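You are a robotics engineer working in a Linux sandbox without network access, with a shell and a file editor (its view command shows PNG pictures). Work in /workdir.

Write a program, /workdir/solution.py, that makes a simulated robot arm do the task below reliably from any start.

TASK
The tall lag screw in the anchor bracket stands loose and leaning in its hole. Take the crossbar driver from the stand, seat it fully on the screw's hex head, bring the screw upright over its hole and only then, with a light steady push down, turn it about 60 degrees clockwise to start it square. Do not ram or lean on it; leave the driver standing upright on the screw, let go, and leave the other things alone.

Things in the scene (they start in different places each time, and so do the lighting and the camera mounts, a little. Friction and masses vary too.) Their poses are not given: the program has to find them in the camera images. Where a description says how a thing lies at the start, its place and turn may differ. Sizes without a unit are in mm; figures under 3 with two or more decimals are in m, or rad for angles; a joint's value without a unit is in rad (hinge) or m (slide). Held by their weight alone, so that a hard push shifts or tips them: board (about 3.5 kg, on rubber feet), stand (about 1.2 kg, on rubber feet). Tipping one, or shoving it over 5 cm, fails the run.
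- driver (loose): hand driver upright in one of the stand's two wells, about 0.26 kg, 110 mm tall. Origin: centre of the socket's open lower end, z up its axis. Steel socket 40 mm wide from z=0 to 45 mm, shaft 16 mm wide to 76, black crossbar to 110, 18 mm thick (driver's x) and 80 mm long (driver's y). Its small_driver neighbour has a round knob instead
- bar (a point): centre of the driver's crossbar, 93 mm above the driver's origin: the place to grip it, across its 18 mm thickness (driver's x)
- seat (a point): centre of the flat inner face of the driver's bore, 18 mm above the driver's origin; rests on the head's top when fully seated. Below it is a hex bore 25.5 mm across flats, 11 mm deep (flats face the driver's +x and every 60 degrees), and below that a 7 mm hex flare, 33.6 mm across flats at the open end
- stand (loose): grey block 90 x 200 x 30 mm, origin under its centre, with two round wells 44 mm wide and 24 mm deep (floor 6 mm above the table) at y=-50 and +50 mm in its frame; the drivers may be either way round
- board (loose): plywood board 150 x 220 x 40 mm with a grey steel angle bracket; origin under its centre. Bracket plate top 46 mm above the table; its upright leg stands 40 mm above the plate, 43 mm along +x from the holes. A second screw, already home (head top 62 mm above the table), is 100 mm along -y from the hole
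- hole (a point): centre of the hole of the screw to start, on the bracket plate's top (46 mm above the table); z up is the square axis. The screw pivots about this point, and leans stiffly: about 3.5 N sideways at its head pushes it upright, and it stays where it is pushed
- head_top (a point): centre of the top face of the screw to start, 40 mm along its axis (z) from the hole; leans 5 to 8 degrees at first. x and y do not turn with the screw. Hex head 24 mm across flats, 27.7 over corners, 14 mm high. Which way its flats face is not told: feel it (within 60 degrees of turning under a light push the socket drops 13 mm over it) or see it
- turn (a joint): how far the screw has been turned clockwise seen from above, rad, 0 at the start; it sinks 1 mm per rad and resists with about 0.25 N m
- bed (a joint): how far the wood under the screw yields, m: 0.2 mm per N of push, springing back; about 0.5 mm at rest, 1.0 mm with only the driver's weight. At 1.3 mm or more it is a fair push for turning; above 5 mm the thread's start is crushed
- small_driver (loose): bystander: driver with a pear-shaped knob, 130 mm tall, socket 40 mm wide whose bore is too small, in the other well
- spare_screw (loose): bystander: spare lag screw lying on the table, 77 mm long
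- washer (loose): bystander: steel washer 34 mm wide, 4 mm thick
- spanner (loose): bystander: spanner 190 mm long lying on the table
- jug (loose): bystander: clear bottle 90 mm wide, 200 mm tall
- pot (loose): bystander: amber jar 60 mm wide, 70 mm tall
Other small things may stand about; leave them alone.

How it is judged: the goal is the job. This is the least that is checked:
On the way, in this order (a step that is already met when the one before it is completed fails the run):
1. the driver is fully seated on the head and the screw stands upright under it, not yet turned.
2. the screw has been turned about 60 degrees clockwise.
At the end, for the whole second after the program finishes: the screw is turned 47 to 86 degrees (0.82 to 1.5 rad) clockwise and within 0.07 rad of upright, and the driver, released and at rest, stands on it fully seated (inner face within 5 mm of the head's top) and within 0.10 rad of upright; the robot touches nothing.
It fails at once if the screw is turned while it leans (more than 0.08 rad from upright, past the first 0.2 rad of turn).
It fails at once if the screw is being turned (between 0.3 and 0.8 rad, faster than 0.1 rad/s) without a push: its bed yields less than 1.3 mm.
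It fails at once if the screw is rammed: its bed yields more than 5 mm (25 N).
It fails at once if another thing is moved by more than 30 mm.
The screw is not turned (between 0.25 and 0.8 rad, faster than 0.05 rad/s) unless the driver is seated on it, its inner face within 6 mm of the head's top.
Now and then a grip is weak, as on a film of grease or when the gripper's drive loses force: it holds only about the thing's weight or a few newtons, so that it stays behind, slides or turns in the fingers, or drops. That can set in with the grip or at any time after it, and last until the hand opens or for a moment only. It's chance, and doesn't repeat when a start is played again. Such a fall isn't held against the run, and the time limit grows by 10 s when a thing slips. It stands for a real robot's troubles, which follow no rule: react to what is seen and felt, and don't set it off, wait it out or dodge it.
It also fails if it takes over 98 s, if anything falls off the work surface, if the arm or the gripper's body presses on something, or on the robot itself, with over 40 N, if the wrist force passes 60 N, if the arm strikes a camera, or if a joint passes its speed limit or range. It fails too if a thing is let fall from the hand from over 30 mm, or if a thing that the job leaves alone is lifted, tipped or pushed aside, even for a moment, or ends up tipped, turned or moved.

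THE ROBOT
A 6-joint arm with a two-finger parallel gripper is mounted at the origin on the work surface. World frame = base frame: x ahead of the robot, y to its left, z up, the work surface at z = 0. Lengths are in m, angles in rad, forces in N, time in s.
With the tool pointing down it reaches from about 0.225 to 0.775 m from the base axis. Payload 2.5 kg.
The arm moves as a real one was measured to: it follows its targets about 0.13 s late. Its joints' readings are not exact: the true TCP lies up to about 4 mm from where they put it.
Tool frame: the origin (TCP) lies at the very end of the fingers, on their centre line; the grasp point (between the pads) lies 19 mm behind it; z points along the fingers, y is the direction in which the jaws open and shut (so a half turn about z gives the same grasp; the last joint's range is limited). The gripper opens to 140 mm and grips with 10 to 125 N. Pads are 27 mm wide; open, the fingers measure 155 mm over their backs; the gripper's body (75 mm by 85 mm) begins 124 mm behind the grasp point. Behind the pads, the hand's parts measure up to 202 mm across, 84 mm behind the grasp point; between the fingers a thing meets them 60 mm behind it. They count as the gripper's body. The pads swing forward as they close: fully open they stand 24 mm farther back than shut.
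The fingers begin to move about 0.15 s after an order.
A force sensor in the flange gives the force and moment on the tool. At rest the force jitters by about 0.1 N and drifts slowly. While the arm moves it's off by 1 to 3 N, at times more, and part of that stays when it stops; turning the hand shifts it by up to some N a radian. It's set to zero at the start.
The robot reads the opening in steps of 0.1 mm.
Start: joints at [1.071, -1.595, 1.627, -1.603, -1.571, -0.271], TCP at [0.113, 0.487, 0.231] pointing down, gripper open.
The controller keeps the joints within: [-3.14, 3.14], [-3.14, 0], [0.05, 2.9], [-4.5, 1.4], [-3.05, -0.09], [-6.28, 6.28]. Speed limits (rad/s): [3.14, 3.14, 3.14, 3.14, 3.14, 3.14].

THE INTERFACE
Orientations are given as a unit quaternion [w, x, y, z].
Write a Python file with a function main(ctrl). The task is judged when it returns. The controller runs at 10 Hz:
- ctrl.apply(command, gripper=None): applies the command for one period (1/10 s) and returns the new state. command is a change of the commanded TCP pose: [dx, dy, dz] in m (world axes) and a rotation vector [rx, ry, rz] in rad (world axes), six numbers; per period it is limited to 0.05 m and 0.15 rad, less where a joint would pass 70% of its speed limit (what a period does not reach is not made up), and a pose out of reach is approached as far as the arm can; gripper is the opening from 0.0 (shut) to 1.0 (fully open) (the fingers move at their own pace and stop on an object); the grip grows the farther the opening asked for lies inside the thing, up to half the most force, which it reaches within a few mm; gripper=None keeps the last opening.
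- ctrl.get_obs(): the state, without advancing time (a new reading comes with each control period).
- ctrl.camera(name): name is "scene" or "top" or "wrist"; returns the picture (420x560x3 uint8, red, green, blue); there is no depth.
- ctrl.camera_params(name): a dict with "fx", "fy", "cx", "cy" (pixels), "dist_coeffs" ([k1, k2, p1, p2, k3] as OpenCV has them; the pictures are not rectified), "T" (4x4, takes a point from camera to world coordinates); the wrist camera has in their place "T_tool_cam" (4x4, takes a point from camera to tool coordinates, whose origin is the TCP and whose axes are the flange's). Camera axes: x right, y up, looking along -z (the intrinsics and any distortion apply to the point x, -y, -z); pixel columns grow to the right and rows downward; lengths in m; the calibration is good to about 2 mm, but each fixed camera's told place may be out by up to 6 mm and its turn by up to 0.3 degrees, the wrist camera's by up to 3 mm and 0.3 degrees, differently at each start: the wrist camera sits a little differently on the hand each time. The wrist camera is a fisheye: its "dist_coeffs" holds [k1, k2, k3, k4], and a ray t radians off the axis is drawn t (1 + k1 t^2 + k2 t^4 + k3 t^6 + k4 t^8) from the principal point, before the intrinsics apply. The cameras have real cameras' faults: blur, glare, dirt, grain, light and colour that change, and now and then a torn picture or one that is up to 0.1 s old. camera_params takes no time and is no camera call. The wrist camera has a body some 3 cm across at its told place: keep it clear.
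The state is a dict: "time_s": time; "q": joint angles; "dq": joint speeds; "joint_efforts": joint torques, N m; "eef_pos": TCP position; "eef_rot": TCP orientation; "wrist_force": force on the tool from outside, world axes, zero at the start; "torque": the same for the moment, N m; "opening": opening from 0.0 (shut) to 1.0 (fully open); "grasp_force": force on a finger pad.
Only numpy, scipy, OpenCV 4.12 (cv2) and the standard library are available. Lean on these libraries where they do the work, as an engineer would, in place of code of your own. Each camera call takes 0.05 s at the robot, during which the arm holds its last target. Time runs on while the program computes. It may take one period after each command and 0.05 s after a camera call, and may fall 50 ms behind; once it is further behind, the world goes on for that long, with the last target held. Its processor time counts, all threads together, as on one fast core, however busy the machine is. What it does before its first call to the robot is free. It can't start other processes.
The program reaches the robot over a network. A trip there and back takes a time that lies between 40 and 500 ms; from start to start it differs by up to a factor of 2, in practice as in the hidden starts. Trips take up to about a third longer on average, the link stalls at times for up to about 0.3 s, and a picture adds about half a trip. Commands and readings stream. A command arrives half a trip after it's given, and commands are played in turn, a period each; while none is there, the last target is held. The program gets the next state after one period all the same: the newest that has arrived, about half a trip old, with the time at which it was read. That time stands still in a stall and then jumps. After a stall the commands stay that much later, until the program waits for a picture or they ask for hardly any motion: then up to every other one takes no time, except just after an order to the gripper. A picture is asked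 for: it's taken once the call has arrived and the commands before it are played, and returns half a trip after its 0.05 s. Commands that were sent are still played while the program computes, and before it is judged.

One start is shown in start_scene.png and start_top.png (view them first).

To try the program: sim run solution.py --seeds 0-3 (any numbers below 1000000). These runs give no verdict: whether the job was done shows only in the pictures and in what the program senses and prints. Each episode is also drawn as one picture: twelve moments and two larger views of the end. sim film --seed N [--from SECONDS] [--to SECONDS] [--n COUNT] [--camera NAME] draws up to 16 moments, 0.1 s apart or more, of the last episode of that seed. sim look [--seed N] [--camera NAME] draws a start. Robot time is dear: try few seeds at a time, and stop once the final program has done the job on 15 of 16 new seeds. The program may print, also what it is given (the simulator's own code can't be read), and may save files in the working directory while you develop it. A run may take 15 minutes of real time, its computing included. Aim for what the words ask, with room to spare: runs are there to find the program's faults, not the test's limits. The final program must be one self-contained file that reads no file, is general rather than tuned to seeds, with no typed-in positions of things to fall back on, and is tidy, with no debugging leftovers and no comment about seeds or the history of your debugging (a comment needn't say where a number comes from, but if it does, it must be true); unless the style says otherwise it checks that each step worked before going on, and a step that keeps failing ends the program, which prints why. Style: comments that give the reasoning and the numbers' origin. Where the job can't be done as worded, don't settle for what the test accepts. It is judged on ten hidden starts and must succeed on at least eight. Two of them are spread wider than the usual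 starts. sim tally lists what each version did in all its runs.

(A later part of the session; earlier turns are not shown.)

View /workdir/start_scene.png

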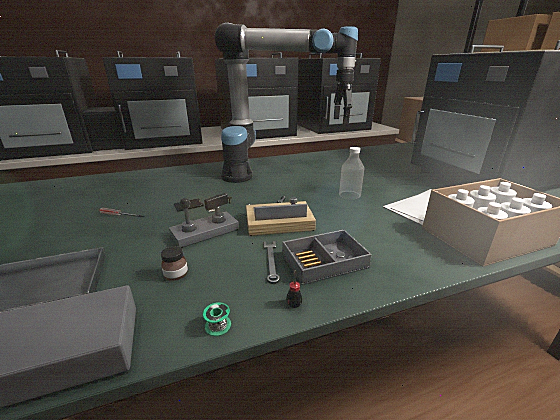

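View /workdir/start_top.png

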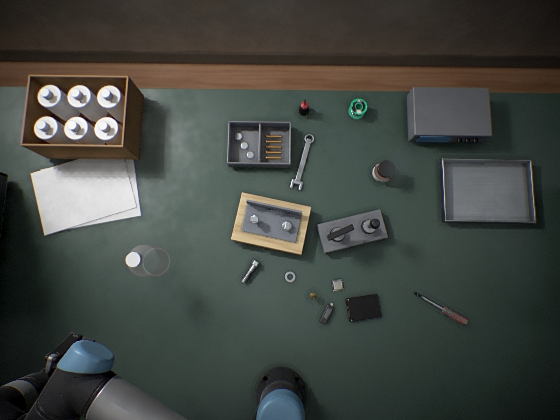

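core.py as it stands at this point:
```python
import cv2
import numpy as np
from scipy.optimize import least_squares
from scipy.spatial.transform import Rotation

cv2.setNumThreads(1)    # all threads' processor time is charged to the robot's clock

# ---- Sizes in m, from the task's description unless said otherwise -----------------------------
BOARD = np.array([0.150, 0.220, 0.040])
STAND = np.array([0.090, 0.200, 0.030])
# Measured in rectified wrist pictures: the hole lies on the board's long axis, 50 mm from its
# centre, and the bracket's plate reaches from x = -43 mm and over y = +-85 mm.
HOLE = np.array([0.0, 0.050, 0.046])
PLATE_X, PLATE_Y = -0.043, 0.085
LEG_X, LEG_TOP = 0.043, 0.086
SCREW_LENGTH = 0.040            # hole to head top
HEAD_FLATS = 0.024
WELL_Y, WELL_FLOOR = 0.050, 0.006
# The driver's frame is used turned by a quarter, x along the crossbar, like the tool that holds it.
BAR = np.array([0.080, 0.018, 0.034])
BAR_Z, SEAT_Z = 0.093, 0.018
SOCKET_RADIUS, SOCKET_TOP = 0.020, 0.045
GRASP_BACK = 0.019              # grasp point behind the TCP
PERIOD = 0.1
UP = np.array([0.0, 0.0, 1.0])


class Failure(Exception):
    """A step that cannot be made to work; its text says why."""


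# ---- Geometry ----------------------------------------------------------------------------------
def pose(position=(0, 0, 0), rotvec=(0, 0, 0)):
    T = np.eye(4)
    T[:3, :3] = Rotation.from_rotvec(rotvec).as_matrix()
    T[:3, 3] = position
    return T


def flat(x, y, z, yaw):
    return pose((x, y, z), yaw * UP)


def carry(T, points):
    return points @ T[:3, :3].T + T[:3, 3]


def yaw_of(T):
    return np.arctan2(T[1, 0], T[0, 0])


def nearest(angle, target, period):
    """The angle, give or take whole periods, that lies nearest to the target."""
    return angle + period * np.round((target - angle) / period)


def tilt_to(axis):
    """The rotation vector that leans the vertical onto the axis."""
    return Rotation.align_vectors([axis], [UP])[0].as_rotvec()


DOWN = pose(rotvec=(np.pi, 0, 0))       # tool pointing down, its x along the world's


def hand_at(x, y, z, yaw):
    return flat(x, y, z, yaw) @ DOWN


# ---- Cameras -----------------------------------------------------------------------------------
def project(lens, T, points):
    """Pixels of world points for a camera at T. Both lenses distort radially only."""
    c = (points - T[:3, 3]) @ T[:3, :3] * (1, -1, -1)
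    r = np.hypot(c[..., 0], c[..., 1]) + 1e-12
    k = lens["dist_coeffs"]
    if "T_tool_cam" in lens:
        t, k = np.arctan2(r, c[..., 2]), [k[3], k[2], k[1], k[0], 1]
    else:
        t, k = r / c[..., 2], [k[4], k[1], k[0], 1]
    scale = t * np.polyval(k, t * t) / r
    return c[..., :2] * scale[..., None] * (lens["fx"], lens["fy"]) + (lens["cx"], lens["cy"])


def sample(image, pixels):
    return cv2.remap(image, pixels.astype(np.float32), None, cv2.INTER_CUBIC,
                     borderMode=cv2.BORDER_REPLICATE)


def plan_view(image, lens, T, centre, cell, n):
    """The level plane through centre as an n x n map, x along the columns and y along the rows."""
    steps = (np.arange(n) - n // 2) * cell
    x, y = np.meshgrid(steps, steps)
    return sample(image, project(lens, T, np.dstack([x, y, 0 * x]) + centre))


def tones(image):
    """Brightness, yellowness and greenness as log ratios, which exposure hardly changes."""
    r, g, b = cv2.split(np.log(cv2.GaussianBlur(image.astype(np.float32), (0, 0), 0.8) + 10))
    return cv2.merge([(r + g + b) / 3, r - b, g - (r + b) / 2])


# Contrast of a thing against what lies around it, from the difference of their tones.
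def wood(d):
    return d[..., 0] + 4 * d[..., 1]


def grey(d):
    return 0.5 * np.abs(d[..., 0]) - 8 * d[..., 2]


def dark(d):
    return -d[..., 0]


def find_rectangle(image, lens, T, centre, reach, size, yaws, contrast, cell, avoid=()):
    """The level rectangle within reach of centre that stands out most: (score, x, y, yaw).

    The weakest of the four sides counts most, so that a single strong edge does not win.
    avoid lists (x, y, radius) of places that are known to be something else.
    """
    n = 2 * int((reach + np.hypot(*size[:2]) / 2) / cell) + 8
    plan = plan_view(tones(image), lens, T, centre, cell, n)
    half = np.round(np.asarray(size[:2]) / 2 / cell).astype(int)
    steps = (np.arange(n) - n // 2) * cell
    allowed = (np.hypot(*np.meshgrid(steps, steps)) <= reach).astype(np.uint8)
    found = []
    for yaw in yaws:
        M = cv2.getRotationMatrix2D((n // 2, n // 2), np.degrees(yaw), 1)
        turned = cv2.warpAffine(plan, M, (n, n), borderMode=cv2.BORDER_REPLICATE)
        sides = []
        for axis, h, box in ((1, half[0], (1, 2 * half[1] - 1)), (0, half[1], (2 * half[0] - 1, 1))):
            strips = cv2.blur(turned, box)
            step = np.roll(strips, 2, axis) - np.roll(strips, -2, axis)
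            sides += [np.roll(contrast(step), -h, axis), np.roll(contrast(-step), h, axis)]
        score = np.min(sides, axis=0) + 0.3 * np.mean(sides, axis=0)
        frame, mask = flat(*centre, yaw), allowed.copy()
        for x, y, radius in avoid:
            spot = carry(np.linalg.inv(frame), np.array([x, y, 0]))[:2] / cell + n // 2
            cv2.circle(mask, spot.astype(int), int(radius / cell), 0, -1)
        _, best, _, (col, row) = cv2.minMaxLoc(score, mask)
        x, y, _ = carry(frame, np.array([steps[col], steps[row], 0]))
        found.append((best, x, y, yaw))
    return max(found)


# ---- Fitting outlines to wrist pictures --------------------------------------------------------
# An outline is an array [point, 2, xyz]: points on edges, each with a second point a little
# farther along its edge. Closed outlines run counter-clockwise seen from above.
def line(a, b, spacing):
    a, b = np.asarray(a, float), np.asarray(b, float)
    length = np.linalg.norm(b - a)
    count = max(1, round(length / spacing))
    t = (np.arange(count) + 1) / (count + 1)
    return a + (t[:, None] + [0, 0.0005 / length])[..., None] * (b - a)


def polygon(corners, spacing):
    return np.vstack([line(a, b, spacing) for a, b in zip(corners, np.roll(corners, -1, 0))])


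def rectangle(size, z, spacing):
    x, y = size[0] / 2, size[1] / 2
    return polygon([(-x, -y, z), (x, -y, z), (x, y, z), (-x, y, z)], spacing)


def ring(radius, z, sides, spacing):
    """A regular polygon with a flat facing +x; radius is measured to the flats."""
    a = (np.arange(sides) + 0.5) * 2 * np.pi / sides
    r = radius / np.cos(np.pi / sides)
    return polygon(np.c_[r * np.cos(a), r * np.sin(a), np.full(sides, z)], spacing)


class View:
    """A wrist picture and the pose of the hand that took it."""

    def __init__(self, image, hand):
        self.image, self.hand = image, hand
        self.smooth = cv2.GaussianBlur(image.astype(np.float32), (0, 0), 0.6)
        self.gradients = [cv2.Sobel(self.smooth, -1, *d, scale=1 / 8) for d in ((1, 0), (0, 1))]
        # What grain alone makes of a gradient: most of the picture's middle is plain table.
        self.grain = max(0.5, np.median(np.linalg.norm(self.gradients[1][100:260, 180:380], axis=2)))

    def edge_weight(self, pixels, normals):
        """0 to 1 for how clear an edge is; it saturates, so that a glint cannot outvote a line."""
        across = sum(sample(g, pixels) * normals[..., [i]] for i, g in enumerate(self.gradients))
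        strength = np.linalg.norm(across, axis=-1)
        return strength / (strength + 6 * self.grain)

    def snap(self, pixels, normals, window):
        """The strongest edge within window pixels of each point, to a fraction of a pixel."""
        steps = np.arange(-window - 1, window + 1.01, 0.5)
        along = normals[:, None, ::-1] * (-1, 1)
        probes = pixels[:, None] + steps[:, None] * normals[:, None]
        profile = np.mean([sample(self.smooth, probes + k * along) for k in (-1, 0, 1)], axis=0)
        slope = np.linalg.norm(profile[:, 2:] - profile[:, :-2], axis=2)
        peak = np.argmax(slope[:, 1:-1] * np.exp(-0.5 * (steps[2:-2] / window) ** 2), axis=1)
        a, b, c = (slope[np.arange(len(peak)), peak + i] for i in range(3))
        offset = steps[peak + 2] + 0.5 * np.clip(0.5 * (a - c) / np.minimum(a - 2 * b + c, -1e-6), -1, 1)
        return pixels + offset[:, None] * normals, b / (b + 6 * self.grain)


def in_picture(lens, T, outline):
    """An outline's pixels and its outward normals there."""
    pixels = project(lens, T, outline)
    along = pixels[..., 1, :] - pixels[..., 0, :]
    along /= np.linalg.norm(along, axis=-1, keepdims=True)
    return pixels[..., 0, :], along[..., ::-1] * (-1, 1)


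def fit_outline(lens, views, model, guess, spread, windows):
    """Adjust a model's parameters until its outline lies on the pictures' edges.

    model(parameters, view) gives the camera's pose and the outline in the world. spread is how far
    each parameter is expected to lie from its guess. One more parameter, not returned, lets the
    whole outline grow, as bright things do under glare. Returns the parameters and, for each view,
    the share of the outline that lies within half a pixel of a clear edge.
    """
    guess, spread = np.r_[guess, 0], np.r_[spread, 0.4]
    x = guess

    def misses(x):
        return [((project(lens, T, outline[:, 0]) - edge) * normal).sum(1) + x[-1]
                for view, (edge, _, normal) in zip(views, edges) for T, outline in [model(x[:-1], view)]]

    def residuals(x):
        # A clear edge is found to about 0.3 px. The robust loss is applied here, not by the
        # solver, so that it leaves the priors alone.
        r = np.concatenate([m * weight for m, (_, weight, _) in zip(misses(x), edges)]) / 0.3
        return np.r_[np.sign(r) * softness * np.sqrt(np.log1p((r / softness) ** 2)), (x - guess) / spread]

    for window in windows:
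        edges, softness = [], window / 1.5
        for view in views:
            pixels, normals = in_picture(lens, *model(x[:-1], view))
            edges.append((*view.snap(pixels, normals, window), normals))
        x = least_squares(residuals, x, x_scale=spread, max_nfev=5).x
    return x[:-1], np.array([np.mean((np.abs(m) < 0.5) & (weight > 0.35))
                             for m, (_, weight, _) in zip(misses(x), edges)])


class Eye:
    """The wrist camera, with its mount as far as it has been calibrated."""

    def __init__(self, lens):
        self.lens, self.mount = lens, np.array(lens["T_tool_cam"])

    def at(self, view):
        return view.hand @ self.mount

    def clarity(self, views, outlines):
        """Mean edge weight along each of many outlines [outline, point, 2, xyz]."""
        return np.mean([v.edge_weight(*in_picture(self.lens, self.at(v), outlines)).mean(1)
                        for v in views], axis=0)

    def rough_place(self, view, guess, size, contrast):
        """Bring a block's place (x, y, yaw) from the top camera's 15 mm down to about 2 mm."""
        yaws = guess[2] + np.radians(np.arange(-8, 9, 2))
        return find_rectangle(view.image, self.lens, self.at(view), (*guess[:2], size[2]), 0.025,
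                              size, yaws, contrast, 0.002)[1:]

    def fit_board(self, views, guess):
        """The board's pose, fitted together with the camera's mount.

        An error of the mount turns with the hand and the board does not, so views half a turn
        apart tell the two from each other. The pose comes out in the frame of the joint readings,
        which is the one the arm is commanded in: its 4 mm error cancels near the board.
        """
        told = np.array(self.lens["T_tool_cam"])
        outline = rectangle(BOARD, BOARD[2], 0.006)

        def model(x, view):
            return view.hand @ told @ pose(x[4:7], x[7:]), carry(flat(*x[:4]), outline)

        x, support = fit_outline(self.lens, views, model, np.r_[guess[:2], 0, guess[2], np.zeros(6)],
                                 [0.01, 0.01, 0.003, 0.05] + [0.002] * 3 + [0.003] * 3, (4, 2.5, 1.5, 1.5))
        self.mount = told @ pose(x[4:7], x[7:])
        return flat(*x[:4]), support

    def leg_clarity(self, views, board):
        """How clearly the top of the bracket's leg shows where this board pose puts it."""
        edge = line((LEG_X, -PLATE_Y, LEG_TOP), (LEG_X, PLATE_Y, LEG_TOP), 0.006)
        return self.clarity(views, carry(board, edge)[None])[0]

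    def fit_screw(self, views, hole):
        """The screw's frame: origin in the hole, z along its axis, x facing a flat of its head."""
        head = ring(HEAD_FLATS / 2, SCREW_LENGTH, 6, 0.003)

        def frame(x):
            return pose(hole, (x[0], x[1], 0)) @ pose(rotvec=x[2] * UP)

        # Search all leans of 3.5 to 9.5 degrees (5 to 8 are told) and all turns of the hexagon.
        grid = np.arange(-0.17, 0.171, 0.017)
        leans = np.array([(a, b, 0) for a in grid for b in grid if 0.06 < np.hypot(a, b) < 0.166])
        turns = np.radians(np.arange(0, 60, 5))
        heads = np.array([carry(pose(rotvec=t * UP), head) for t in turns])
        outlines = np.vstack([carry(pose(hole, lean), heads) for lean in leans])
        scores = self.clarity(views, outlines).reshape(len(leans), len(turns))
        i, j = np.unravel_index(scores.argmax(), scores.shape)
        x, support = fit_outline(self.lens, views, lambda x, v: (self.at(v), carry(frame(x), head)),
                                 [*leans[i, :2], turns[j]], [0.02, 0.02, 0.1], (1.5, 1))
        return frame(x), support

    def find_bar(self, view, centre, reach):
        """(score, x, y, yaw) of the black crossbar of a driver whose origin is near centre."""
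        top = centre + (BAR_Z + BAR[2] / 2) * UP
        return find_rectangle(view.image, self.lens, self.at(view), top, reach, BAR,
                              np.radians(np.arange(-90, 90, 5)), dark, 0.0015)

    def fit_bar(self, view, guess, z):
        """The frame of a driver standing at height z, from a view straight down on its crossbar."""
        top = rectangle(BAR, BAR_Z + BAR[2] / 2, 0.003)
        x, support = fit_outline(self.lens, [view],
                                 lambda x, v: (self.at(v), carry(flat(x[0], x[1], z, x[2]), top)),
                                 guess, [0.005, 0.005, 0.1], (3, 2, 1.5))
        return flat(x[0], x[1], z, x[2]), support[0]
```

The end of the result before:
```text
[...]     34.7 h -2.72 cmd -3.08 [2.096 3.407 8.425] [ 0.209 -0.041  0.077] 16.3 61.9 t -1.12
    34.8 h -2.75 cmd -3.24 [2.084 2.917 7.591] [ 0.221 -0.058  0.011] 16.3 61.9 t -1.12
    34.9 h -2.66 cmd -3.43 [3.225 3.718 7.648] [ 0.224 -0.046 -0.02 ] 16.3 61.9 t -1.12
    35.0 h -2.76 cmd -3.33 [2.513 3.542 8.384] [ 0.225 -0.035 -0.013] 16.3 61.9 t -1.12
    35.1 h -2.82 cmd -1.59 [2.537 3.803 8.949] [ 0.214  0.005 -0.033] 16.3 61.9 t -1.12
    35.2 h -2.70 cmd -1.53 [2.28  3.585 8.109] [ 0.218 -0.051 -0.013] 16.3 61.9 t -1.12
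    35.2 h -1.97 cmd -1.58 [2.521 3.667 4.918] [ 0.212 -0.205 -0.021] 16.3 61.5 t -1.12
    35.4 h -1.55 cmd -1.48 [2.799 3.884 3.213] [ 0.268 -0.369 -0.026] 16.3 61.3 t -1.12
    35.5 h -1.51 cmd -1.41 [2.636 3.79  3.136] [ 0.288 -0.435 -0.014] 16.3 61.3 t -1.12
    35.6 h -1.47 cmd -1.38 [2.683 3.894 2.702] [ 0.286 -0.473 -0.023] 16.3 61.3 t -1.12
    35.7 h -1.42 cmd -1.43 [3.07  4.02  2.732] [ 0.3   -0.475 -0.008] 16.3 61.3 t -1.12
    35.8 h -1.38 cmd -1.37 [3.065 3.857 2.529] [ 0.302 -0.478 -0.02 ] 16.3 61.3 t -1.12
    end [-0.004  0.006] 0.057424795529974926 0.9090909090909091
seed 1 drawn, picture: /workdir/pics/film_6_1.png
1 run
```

```bash
cd /workdir; python3 -c "
import cv2,numpy as np,pickle,glob
P,ev=pickle.load(open('d/r_23aa4834.pkl','rb'))
I=[cv2.resize(e[2][150:290,220:360,::-1],None,fx=3.3,fy=3.3,interpolation=cv2.INTER_CUBIC) for e in ev if e[0]=='cam' and e[1]=='wrist'][6:]
print(len(I)); I=[(255*(i/255.)**.6).astype(np.uint8) for i in I]
cv2.imwrite('m.png',np.vstack([np.hstack(I[:4]),np.hstack(I[4:8])]))"
```

View /workdir/m.png

View /workdir/pics/film_6_1.png

```text
8
```

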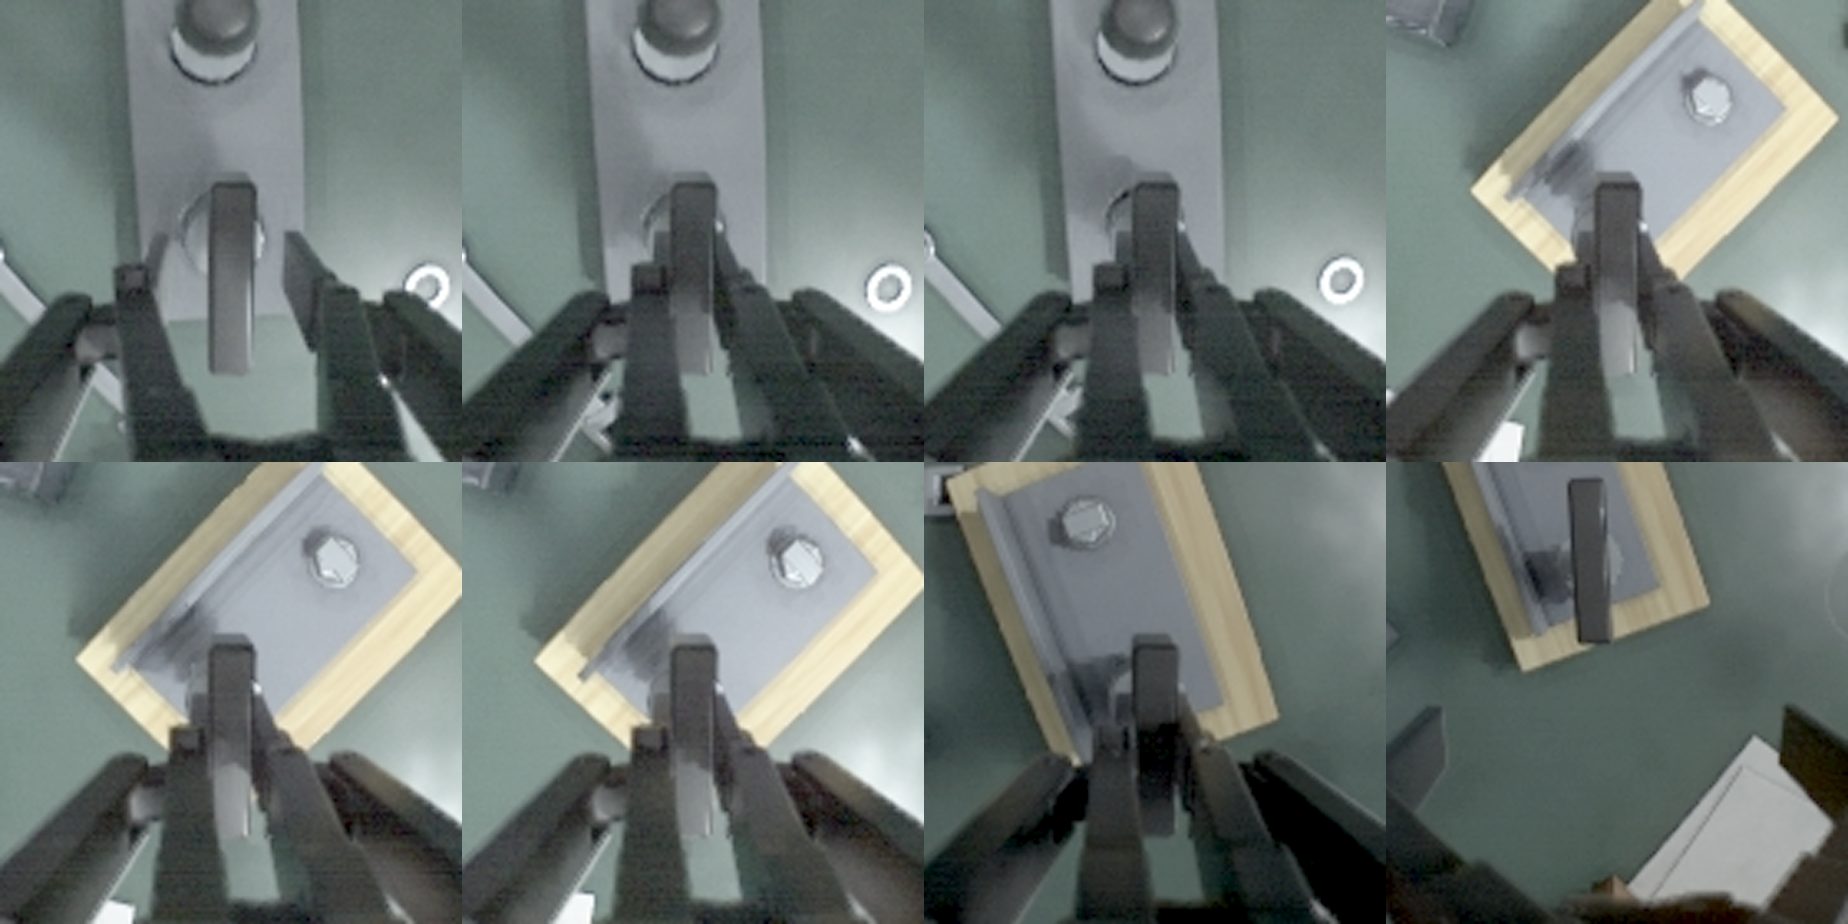

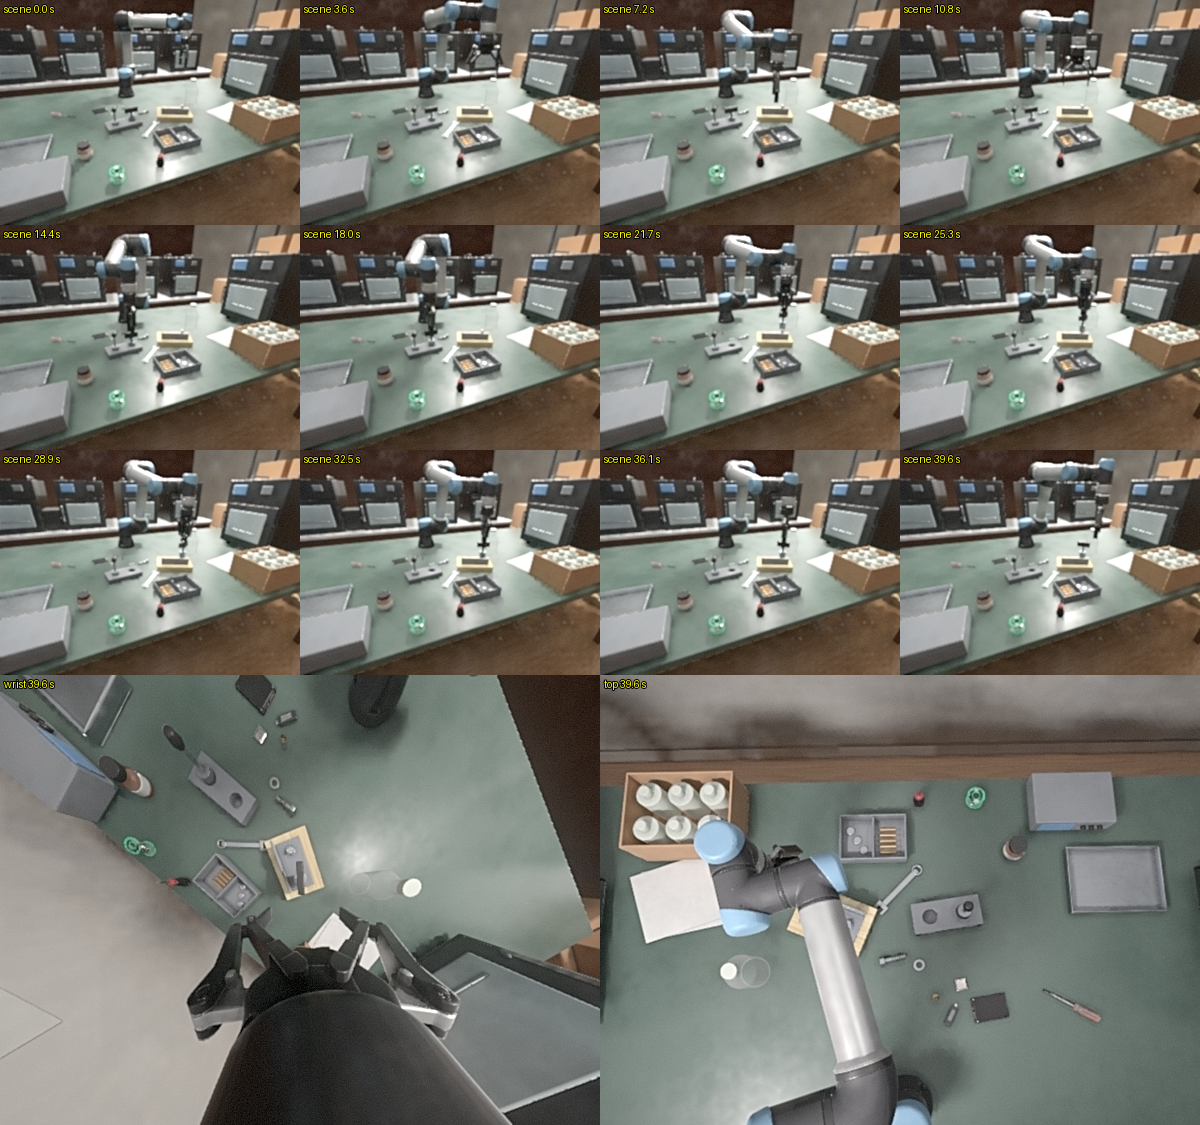

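```bash
cd /workdir; python3 - <<'E'
s=open('core.py').read()
s=s.replace("(4, 2.5, 1.5, 1.5))","(6, 4, 2.5, 1.5, 1.5))")
i=s.index("    def find_bar(")
s=s[:i]+'''    def find_driver(self, view, foot, reach, pivot=None):
        """The frame of a driver standing within reach of foot, from above: (support, frame).

        It stands level unless a pivot is given: on the screw it leans about the hole, and may sit
        higher than foot. The crossbar's length in the picture then tells its height.
        """
        top = BAR_Z + BAR[2] / 2
        outline = rectangle(BAR, top, 0.003)
        _, *guess = find_rectangle(view.image, self.lens, self.at(view), foot + top * UP, reach, BAR,
                                   np.radians(np.arange(-90, 90, 5)), dark, 0.0015)

        def frame(x):
            middle = np.r_[x[:2], foot[2] + top + x[3]]
            lean = pose(middle, np.zeros(3) if pivot is None else tilt_to(middle - pivot))
            return lean @ flat(0, 0, -top, x[2])

        x, support = fit_outline(self.lens, [view], lambda x, v: (self.at(v), carry(frame(x), outline)),
                                 [*guess, 0], [0.005, 0.005, 0.1, 0.001 if pivot is None else 0.008],
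                                 (3, 2, 1.5))
        return support[0], frame(x)

    def held_offset(self, view):
        """How far the held driver sits from its due place: (along the bar, up), and the support.

        The fingers hide the bar's middle, but both ends show. The near end hardly moves in the
        picture when the driver slides down, the far end moves three times as much.
        """
        x, y, top = BAR[0] / 2, BAR[1] / 2, BAR_Z + BAR[2] / 2
        outline = np.vstack([line((x, -y, top), (x, y, top), 0.003),
                             line((x, -y, top - BAR[2]), (x, y, top - BAR[2]), 0.003),
                             line((-x, y, top), (-x, -y, top), 0.0015),
                             line((x / 2, -y, top), (x, -y, top), 0.004),
                             line((x, y, top), (x / 2, y, top), 0.004)])
        due = view.hand @ np.linalg.inv(HOLD)
        shifts = np.array([(a, 0, b) for a in np.arange(-0.006, 0.0061, 0.0005)
                           for b in np.arange(-0.032, 0.021, 0.001)])
        scores = self.clarity([view], carry(due, outline + shifts[:, None, None]))
        return shifts[scores.argmax(), ::2], scores.max()
'''
s=s.replace('''def hand_at(x, y, z, yaw):''','''HOLD = flat(0, 0, BAR_Z - GRASP_BACK, 0) @ DOWN     # the hand in the frame of the driver it holds


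def hand_at(x, y, z, yaw):''').replace("along the world's\n\n\n","along the world's\n")
open('core.py','w').write(s)
E
cat > job.py <<'E'


# ---- The job -----------------------------------------------------------------------------------
# The bed takes 2.5 N at rest, so its fair range of 1.3 to 5 mm is 4 to 22.5 N from the driver.
# 11 N leaves room on both sides for the force sensor's few newtons of error.
PUSH = 11.0
WEAK_PUSH = 6.5
DRIVER_WEIGHT = 2.55
BED_GIVE = 0.0002               # m per N
ARM_GIVE = 0.00005              # m per N that the arm stays short of its target, measured
PITCH = 0.001                   # m that the screw sinks per rad
TURN = np.radians(62)
TURN_SPEED = 0.35               # rad/s
# The head's corners (13.86 mm out) meet the bore's flats (12.75 mm) after 7 degrees either way.
HEX_PLAY = np.radians(7)
LEAN_PLAY = 0.00075 / SCREW_LENGTH      # the same clearance, as a lean of the screw
BITE_TORQUE = 0.11              # N m, nearly half of what the screw resists with
OPEN_GAP, FULL_GAP = 0.050, 0.140
CARRY_Z = 0.160                 # the socket clears the small driver's knob (136 mm)
SEATED = SCREW_LENGTH - SEAT_Z  # the seated driver's origin above the hole


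class Setback(Exception):
    """Something went wrong that letting go, looking and gripping again may put right."""


class Job:
    def __init__(self, ctrl):
        self.ctrl, self.arm = ctrl, Arm(ctrl)
        self.eye = Eye(ctrl.camera_params("wrist"))
        self.board = self.hole = self.screw = None
        self.well = None        # where the driver stood in the stand
        self.spot = None        # where it was last set down; None for on the screw
        self.driver = None      # its frame, as last seen or commanded
        self.seated = False
        self.bite_yaw = None    # its yaw when the screw began to turn
        self.zero = self.grip_gap = self.grip_offset = None

    def say(self, text):
        print(f"{self.arm.state['time_s']:5.1f} s  {text}")

    # -- Finding things --
    def from_above(self, size, contrast, avoid=()):
        """A block's place (x, y, yaw) by the top camera, anywhere the arm could reach."""
        lens = self.ctrl.camera_params("top")
        image = np.mean([self.ctrl.camera("top") for _ in range(2)], axis=0)    # less grain
        return find_rectangle(image, lens, lens["T"], (0.35, 0, size[2]), 0.55, size,
                              np.radians(np.arange(-90, 90, 5)), contrast, 0.005, avoid)[1:]

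    def rise(self, z):
        self.arm.move(pose(max(0, z - self.arm.target[2, 3]) * UP) @ self.arm.target)

    def look_down_on(self, point, z, yaw):
        """A view with the camera, not the TCP, straight above the point."""
        hand = hand_at(point[0], point[1], z, yaw)
        hand[:2, 3] -= hand[:2, :3] @ self.eye.mount[:3, 3]
        self.arm.go(hand, gap=FULL_GAP)
        return self.arm.look()

    def survey_board(self, place):
        """Find the hole and the screw's lean and flats, and calibrate the wrist camera."""
        def view(z, turn):
            # The camera stays near the screw and the open fingers within the board's outline,
            # clear of what stands around it. At z = 0.11 they pass 48 mm above the screw.
            self.arm.go(flat(*place[:2], 0, place[2]) @ flat(0, 0.03, z, turn) @ pose((-0.03, 0, 0)) @ DOWN)
            return self.arm.look()

        self.rise(0.26)         # over the 200 mm bottle
        high, close = view(0.25, np.pi), []
        place = self.eye.rough_place(high, place, BOARD, wood)
        # Glare depends on where the camera is: if too few views are good, take more from between.
        for turns in ((1, 0.5, 0), (0.25, 0.75)):
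            close += [view(0.11, turn * np.pi) for turn in turns]
            self.board, support = self.eye.fit_board(close + [high], place)
            good = [v for v, share in zip(close, support) if share > 0.6]
            self.say(f"board {support} leg {self.eye.leg_clarity(close, self.board):.2f} {self.eye.leg_clarity(close, self.board @ flat(0, 0, 0, np.pi)):.2f}")
            if len(good) < 3:
                continue
            self.hole = carry(self.board, HOLE)
            self.screw, support = self.eye.fit_screw(good, self.hole)
            self.say(f"screw leans {np.degrees(np.arccos(self.screw[2, 2])):.1f} degrees {support}")
            if np.sort(support)[-2] > 0.6:
                break
        if len(good) < 3:
            raise Failure("the board cannot be made out in the wrist pictures")

    def survey_stand(self, place):
        """Whether the crossbar driver stands in a well of a stand near this place."""
        # With the camera on the far side the TCP stays nearer the base, within reach.
        yaw = nearest(place[2] + np.pi / 2, np.arctan2(place[1], place[0]), np.pi)
        self.rise(0.19)
        view = self.look_down_on(place, 0.18, yaw)
        x, y, turn = self.eye.rough_place(view, place, STAND, grey)
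        stand = flat(x, y, self.board[2, 3], turn)      # the board's height error is the arm's
        found = [self.eye.find_driver(view, carry(stand, np.array([0, side, WELL_FLOOR])), 0.008)
                 for side in (WELL_Y, -WELL_Y)]
        support, driver = max(found, key=lambda f: f[0])
        self.say(f"wells {found[0][0]:.2f} {found[1][0]:.2f}")
        if support < 0.5:
            return False
        self.driver = driver @ flat(0, 0, 0, nearest(yaw_of(driver), yaw, np.pi) - yaw_of(driver))
        self.spot = self.well = np.r_[driver[:2, 3], stand[2, 3] + WELL_FLOOR]
        return self.locate_driver()

    def locate_driver(self):
        """Measure the released driver where it should be standing; whether it is there."""
        on_screw = self.spot is None
        foot = self.hole + SEATED * UP if on_screw else self.spot
        yaw, over = yaw_of(self.driver), carry(self.driver, BAR_Z * UP)
        yaw = nearest(yaw, yaw_of(self.arm.target), 2 * np.pi)
        for _ in range(2):
            view = self.look_down_on(over, foot[2] + 0.125, yaw)
            support, found = self.eye.find_driver(view, foot, 0.028, self.hole if on_screw else None)
            self.say(f"driver {support:.2f} {(found[:3, 3] - foot) * 1000} {found[:2, 2]}")
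            if support < 0.7:
                continue
            self.driver = found @ flat(0, 0, 0, nearest(yaw_of(found), yaw, np.pi) - yaw_of(found))
            self.seated = on_screw and found[2, 3] - foot[2] < 0.006    # in the flare it is 13 mm up
            return True
        return False

    # -- Holding the driver --
    def put(self, driver):
        """One period towards this pose of the driver, minding that the fingers still hold it."""
        self.driver = driver
        self.arm.step(driver @ HOLD)
        if abs(self.arm.gap - self.grip_gap) > 0.004:
            raise Setback("the driver left the fingers or turned them apart")

    def carry_to(self, driver, **speeds):
        for hand in self.arm.path(driver @ HOLD, **speeds):
            self.put(hand @ np.linalg.inv(HOLD))

    def grasp(self):
        hand = self.driver @ HOLD
        self.arm.move(hand @ pose((0, 0, -0.05)), gap=OPEN_GAP)
        self.arm.go(hand, speed=0.1)
        # Pushes are counted from the load of a hand that carries the driver.
        self.zero = self.arm.load() - np.r_[DRIVER_WEIGHT * UP, 0, 0, 0]
        self.arm.set_gap(0)
        self.grip_gap = self.arm.gap
        if abs(self.grip_gap - BAR[1]) > 0.005:
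            raise Setback(f"the fingers closed to {1000 * self.grip_gap:.0f} mm, not on the crossbar")
        self.grip_offset, c = self.eye.held_offset(self.arm.look())
        self.say(f"gripped {self.grip_offset * 1000} {c:.2f} {self.arm.state['grasp_force']:.0f}")

    def slide(self):
        """How far the driver has slid up in the fingers since the grip, or 0 if it has not moved."""
        offset, c = self.eye.held_offset(self.arm.look())
        self.say(f"held {offset * 1000} {c:.2f} {self.arm.state['grasp_force']:.0f}")
        along, up = offset - self.grip_offset
        return up if abs(up) > 0.0055 or abs(along) > 0.0025 else 0

    @property
    def push(self):
        return self.arm.state["wrist_force"][2] - self.zero[2]

    def height(self, frame):
        """The driver's height along a frame's z axis, by the latest reading."""
        return (np.linalg.inv(frame) @ self.arm.hand @ np.linalg.inv(HOLD))[2, 3]

    def press_step(self, frame, force=PUSH):
        """One period of pushing the driver down a frame's z axis with this force.

        The target is set from a height and a force that were read together, only as far ahead as
        the bed needs to give for that force. However late readings come, it cannot ram the screw.
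        """
        lead = np.clip(force - self.push, -force, force) * BED_GIVE + force * ARM_GIVE
        self.put(frame @ pose((self.height(frame) - lead) * UP))

    def press(self, frame, force=PUSH):
        """Push until the driver stands firm; its height then, or None if it gave way to the end."""
        heights = []
        for _ in range(150):
            self.press_step(frame, force)
            heights = heights + [self.height(frame)] if self.push > 0.7 * force else []
            if len(heights) >= 5 and np.ptp(heights[-5:]) < 0.0003:
                return heights[-1]
            if self.height(frame) < -0.008:     # heights are known to 4 mm, and the bed gives 2
                break
        return None

    def set_down(self, spot, slide):
        """Stand the held driver on a level spot, so that it can be gripped afresh."""
        frame = flat(*(spot - slide * UP), yaw_of(self.driver))
        self.carry_to(flat(*spot[:2], self.driver[2, 3], yaw_of(self.driver)))
        self.carry_to(frame @ pose(0.004 * UP), speed=0.1)
        self.spot = spot
        self.press(frame, 5.0)

    def let_go(self):
        self.arm.set_gap(OPEN_GAP)
        self.arm.move(self.arm.target @ pose((0, 0, -0.06)), speed=0.1)

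    # -- The steps --
    def lift(self):
        """Raise the driver, first only so far that a weak grip leaves it standing where it is."""
        start = self.driver
        self.carry_to(start @ pose(0.014 * UP), speed=0.04)
        self.arm.settle()
        slide = self.slide()
        if slide:
            self.carry_to(start @ pose(np.clip(0.002 - slide, 0, 0.014) * UP), speed=0.04)
            raise Setback("the driver stayed behind")
        self.carry_to(pose((CARRY_Z - start[2, 3]) * UP) @ start)

    def seat(self):
        """Slide the socket onto the head along the leaning screw's own axis."""
        # The bore's flats face across the bar, a quarter turn (30 degrees, on a hexagon) from x.
        yaw = nearest(yaw_of(self.screw) + np.pi / 6, yaw_of(self.driver), np.pi / 3)
        seen = self.screw @ flat(0, 0, SEATED, yaw - yaw_of(self.screw))
        self.carry_to(seen @ pose((CARRY_Z - seen[2, 3]) * UP))
        self.spot = None
        self.arm.settle()
        slide = self.slide()
        if slide:
            self.set_down(carry(self.board, HOLE[2] * UP), slide)      # between the two screws
            raise Setback("the driver slid in the fingers on the way")
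        self.carry_to(seen @ pose((SEAT_Z + 0.006) * UP), speed=0.1)
        self.arm.settle()
        self.zero = self.arm.load()
        # If the flats were seen wrongly the socket stops 13 mm short. Steps of 12 degrees, less
        # than the 14 of play, then find them. Turning only off the head cannot turn the screw.
        for turn in np.radians([0, 12, -12, 24, -24]):
            frame = seen @ flat(0, 0, 0, turn)
            if turn:
                self.carry_to(self.driver @ pose(0.006 * UP), speed=0.03)
                self.carry_to(frame @ pose((SEAT_Z - 0.001) * UP))
                self.arm.settle()
            height = self.press(frame)
            self.say(f"height {height}")
            if height is None:
                raise Setback("the driver slid in the fingers under the push")
            if height < 0.003:
                self.seated = True
                return
        raise Failure("the socket does not go over the head")

    def leaning(self, lean, yaw):
        """The frame of a driver seated on the screw, leant about the hole by a rotation vector."""
        return pose(self.hole, lean) @ flat(0, 0, SEATED, yaw)

    def steer(self, frame, due):
        """One period of steady push on the seated driver, which is due to stand at this height."""
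        self.press_step(frame)
        if self.height(frame) < due - 0.0015:   # as much as 7 N of force error would make
            raise Setback("the driver slid in the fingers under the push")

    def straighten(self):
        """Swing the seated driver, and the screw in it, upright about the hole."""
        lean, yaw = tilt_to(self.driver[:3, 2]), yaw_of(self.driver)
        due = self.press(self.leaning(lean, yaw))
        if due is None:
            raise Setback("the driver slid in the fingers under the push")
        # The screw lags by the socket's play and stays where it is pushed: go that far beyond.
        beyond = -lean * min(1, LEAN_PLAY / max(np.linalg.norm(lean), 1e-9))
        for now in [*np.linspace(lean, beyond, 16), beyond, *np.linspace(beyond, 0 * lean, 4), *np.zeros((4, 3))]:
            self.steer(self.leaning(now, yaw), due)
        if self.slide():
            raise Setback("the driver moved in the fingers while the screw was set upright")
        return due

    def turn(self, due):
        """Turn clockwise, counting from where the torque shows that the socket drives the head."""
        start = yaw = yaw_of(self.driver)
        held = 0
        while held < 4:
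            goal = -np.inf if self.bite_yaw is None else nearest(self.bite_yaw - TURN, start, 2 * np.pi)
            if self.push > WEAK_PUSH:       # never turn without the push
                yaw = max(goal, yaw - TURN_SPEED * PERIOD)
            held += yaw == goal
            self.steer(self.leaning(np.zeros(3), yaw), due - PITCH * (start - yaw))
            if self.bite_yaw is None:
                actual = nearest(yaw_of(self.arm.hand), start, 2 * np.pi)
                if self.arm.state["torque"][2] - self.zero[5] > BITE_TORQUE:
                    self.bite_yaw = actual
                    self.say(f"bite {np.degrees(start - actual):.1f}")
                elif start - actual > 2 * HEX_PLAY + 0.15:
                    raise Failure("the socket turns without driving the screw")
        # Take the torque and the push off, so that nothing springs when the fingers open.
        self.say(f"end push {self.push:.1f} torque {self.arm.state['torque'][2] - self.zero[5]:.2f} h {(self.height(self.leaning(np.zeros(3), yaw)) - due) * 1000:.1f}")
        self.carry_to(self.driver @ flat(0, 0, 0, HEX_PLAY / 2))
        self.carry_to(self.driver @ pose((PUSH - DRIVER_WEIGHT) * (BED_GIVE + ARM_GIVE) * UP))

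    def done(self):
        """Whether the released driver, as last seen, shows the job to be done."""
        if not self.seated or self.bite_yaw is None:
            return False
        lean = np.arccos(min(1, self.driver[2, 2]))
        turned = nearest(self.bite_yaw - yaw_of(self.driver), TURN, 2 * np.pi) + HEX_PLAY / 2
        self.say(f"the driver stands {lean:.3f} rad from upright, turned {np.degrees(turned):.0f} degrees")
        return lean < 0.05 and turned > TURN - HEX_PLAY

    def run(self):
        board = self.from_above(BOARD, wood)
        ruled_out = [(*board[:2], 0.14)]
        stand = self.from_above(STAND, grey, ruled_out)
        self.survey_board(board)
        while not self.survey_stand(stand):
            ruled_out.append((*stand[:2], 0.03))
            if len(ruled_out) > 4:
                raise Failure("the crossbar driver is not to be found")
            stand = self.from_above(STAND, grey, ruled_out)
        for _ in range(5):
            try:
                self.grasp()
                if not self.seated:
                    self.lift()
                    self.seat()
                self.turn(self.straighten())
            except Setback as setback:
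                self.say(setback)
            self.let_go()
            if not self.locate_driver():
                raise Failure("the driver is not standing where it was left")
            if self.done():
                return
        raise Failure("five grips did not get the job done")


def main(ctrl):
    try:
        Job(ctrl).run()
    except Failure as failure:
        print(f"Stopped: {failure}")
E
cat core.py arm.py job.py rec.py > dev.py; sim run dev.py --seeds 0,2,3,4
```

```text
seed 0: ran (65.8 s, 0.17 s of it while the program computed)
  peaks (forces smoothed over 0.04 s; joint_speed as a share of its limit): {'wrist_N': 10.08, 'joint_speed': 0.57}
  printed:
    key 235d2f9e
     10.8 s  board [0.839 0.984 0.976 0.968] leg 0.81 0.13
     10.8 s  screw leans 7.5 degrees [0.367 0.867 0.733]
     14.8 s  wells 0.97 0.27
     15.9 s  driver 0.98 [ 0.234  0.554 -0.971] [0. 0.]
     18.6 s  gripped [ 0.5 -1. ] 0.73 62
     20.3 s  held [ 0. -1.] 0.71 61
     24.4 s  held [-1. -3.] 0.69 61
     29.7 s  height -0.0036411762222690325
     33.1 s  held [-1. -3.] 0.70 62
     33.8 s  bite 10.1
     37.0 s  end push 10.2 torque 0.43 h -0.8
     39.7 s  driver 0.88 [ 0.006 -0.152 -7.895] [ 0.    -0.011]
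     39.7 s  the driver stands 0.011 rad from upright, turned 49 degrees
     42.1 s  gripped [-0.5  3. ] 0.75 62
     42.3 s  the driver slid in the fingers under the push
     44.4 s  driver 1.00 [-0.013 -0.103 -7.526] [-0.001 -0.007]
     44.4 s  the driver stands 0.007 rad from upright, turned 49 degrees
     47.0 s  gripped [-0.5  3. ] 0.73 62
     47.2 s  the driver slid in the fingers under the push
     49.3 s  driver 0.88 [ 0.09  -0.54   3.953] [ 0.003 -0.021]
     49.3 s  the driver stands 0.021 rad from upright, turned 48 degrees
     52.0 s  gripped [ -1. -10.] 0.77 63
     55.7 s  held [-0.5 -7. ] 0.76 64
     57.0 s  end push 11.4 torque 0.35 h 0.0
     59.7 s  driver 0.98 [-0.001 -0.186 -7.646] [-0.    -0.013]
     59.7 s  the driver stands 0.013 rad from upright, turned 51 degrees
     62.2 s  gripped [-0.5  2. ] 0.73 62
     62.4 s  the driver slid in the fingers under the push
     64.4 s  driver 1.00 [-0.014 -0.132 -6.942] [-0.001 -0.009]
     64.4 s  the driver stands 0.009 rad from upright, turned 51 degrees
    Stopped: five grips did not get the job done
seed 2: ran (7.42 s, 0.11 s of it while the program computed)
  peaks (forces smoothed over 0.04 s; joint_speed as a share of its limit): {'wrist_N': 0.95, 'joint_speed': 0.69}
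  printed:
    key 24098d9e
    Stopped: the arm does not reach its target
seed 3: ran (61.73 s, 0.14 s of it while the program computed)
  peaks (forces smoothed over 0.04 s; joint_speed as a share of its limit): {'wrist_N': 9.33, 'joint_speed': 0.52}
  printed:
    key 23a13af1
     11.1 s  board [0.944 0.984 0.944 1.   ] leg 0.82 0.46
     11.1 s  screw leans 5.1 degrees [0.733 0.767 0.767]
     14.4 s  wells 0.94 0.41
     15.7 s  driver 0.94 [ 0.092  0.276 -1.301] [0. 0.]
     18.4 s  gripped [ 0. -2.] 0.72 62
     19.7 s  held [ 0. -2.] 0.69 61
     24.2 s  held [ 0.5 -1. ] 0.61 61
     29.5 s  height -0.0036510509350101417
     32.9 s  held [ 0. -2.] 0.59 62
     33.5 s  bite 7.0
     36.7 s  end push 10.5 torque 0.48 h -0.4
     39.7 s  driver 0.98 [-0.353 -0.184 -7.561] [-0.024 -0.013]
     39.7 s  the driver stands 0.028 rad from upright, turned 48 degrees
     42.3 s  gripped [-1.  5.] 0.67 62
     42.6 s  the driver slid in the fingers under the push
     45.0 s  driver 1.00 [ -0.255  -0.156 -11.291] [-0.024 -0.015]
     45.0 s  the driver stands 0.028 rad from upright, turned 48 degrees
     47.6 s  gripped [-1.5  7. ] 0.66 62
     47.7 s  the driver slid in the fingers under the push
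     50.0 s  driver 1.00 [ -0.195  -0.134 -13.655] [-0.023 -0.016]
     50.0 s  the driver stands 0.028 rad from upright, turned 48 degrees
     52.7 s  gripped [-1.5 10. ] 0.62 62
     52.8 s  the driver slid in the fingers under the push
     55.1 s  driver 0.98 [ -0.148  -0.108 -15.59 ] [-0.023 -0.017]
     55.1 s  the driver stands 0.029 rad from upright, turned 48 degrees
     57.8 s  gripped [-1. 13.] 0.62 62
     58.0 s  the driver slid in the fingers under the push
     60.3 s  driver 0.98 [ -0.129  -0.095 -16.385] [-0.023 -0.017]
     60.3 s  the driver stands 0.029 rad from upright, turned 48 degrees
    Stopped: five grips did not get the job done
seed 4: ran (80.6 s, 0.17 s of it while the program computed)
  peaks (forces smoothed over 0.04 s; joint_speed as a share of its limit): {'wrist_N': 10.27, 'joint_speed': 0.65}
  printed:
    key 23bbb9b1
     10.6 s  board [0.952 0.984 0.952 1.   ] leg 0.58 0.47
     10.6 s  screw leans 6.7 degrees [0.933 0.667 1.   ]
     14.2 s  wells 0.95 0.27
     15.3 s  driver 0.98 [-0.093  0.527 -0.507] [0. 0.]
     17.9 s  gripped [2. 0.] 0.71 62
     19.1 s  held [2. 0.] 0.70 61
     22.0 s  held [ 0.5 -3. ] 0.55 61
     26.9 s  height -0.002897361719459479
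     30.3 s  held [ 0.5 -3. ] 0.63 63
     30.8 s  bite 6.0
     33.8 s  end push 10.0 torque 0.45 h -0.4
     36.9 s  driver 1.00 [-0.087 -0.128 -3.623] [-0.005 -0.007]
     36.9 s  the driver stands 0.008 rad from upright, turned 45 degrees
     39.7 s  gripped [-0.5 -1. ] 0.63 62
     43.4 s  held [-0.5 -1. ] 0.65 63
     44.8 s  end push 10.2 torque 0.46 h -0.1
     47.5 s  driver 1.00 [-0.104 -0.136 -4.014] [-0.006 -0.008]
     47.5 s  the driver stands 0.010 rad from upright, turned 46 degrees
     50.1 s  gripped [-0.5  0. ] 0.65 62
     53.9 s  held [-0.5 -1. ] 0.66 63
     55.2 s  end push 10.3 torque 0.44 h 0.1
     58.0 s  driver 1.00 [-0.111 -0.145 -4.22 ] [-0.006 -0.008]
     58.0 s  the driver stands 0.010 rad from upright, turned 46 degrees
     60.7 s  gripped [-0.5 -1. ] 0.64 62
     64.3 s  held [-0.5 -1. ] 0.66 63
     65.6 s  end push 10.0 torque 0.46 h -0.1
     68.4 s  driver 1.00 [-0.118 -0.13  -4.011] [-0.007 -0.007]
     68.4 s  the driver stands 0.010 rad from upright, turned 46 degrees
     71.2 s  gripped [-0.5 -1. ] 0.64 62
     75.2 s  held [-0.5 -1. ] 0.67 63
     76.5 s  end push 11.2 torque 0.45 h -0.2
     79.2 s  driver 1.00 [-0.094 -0.136 -3.984] [-0.005 -0.008]
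     79.2 s  the driver stands 0.009 rad from upright, turned 46 degrees
    Stopped: five grips did not get the job done
seed 0 drawn, picture: /workdir/pics/film_10_0.png
seed 2 drawn, picture: /workdir/pics/film_10_2.png
seed 3 drawn, picture: /workdir/pics/film_10_3.png
seed 4 drawn, picture: /workdir/pics/film_10_4.png
4 run
```

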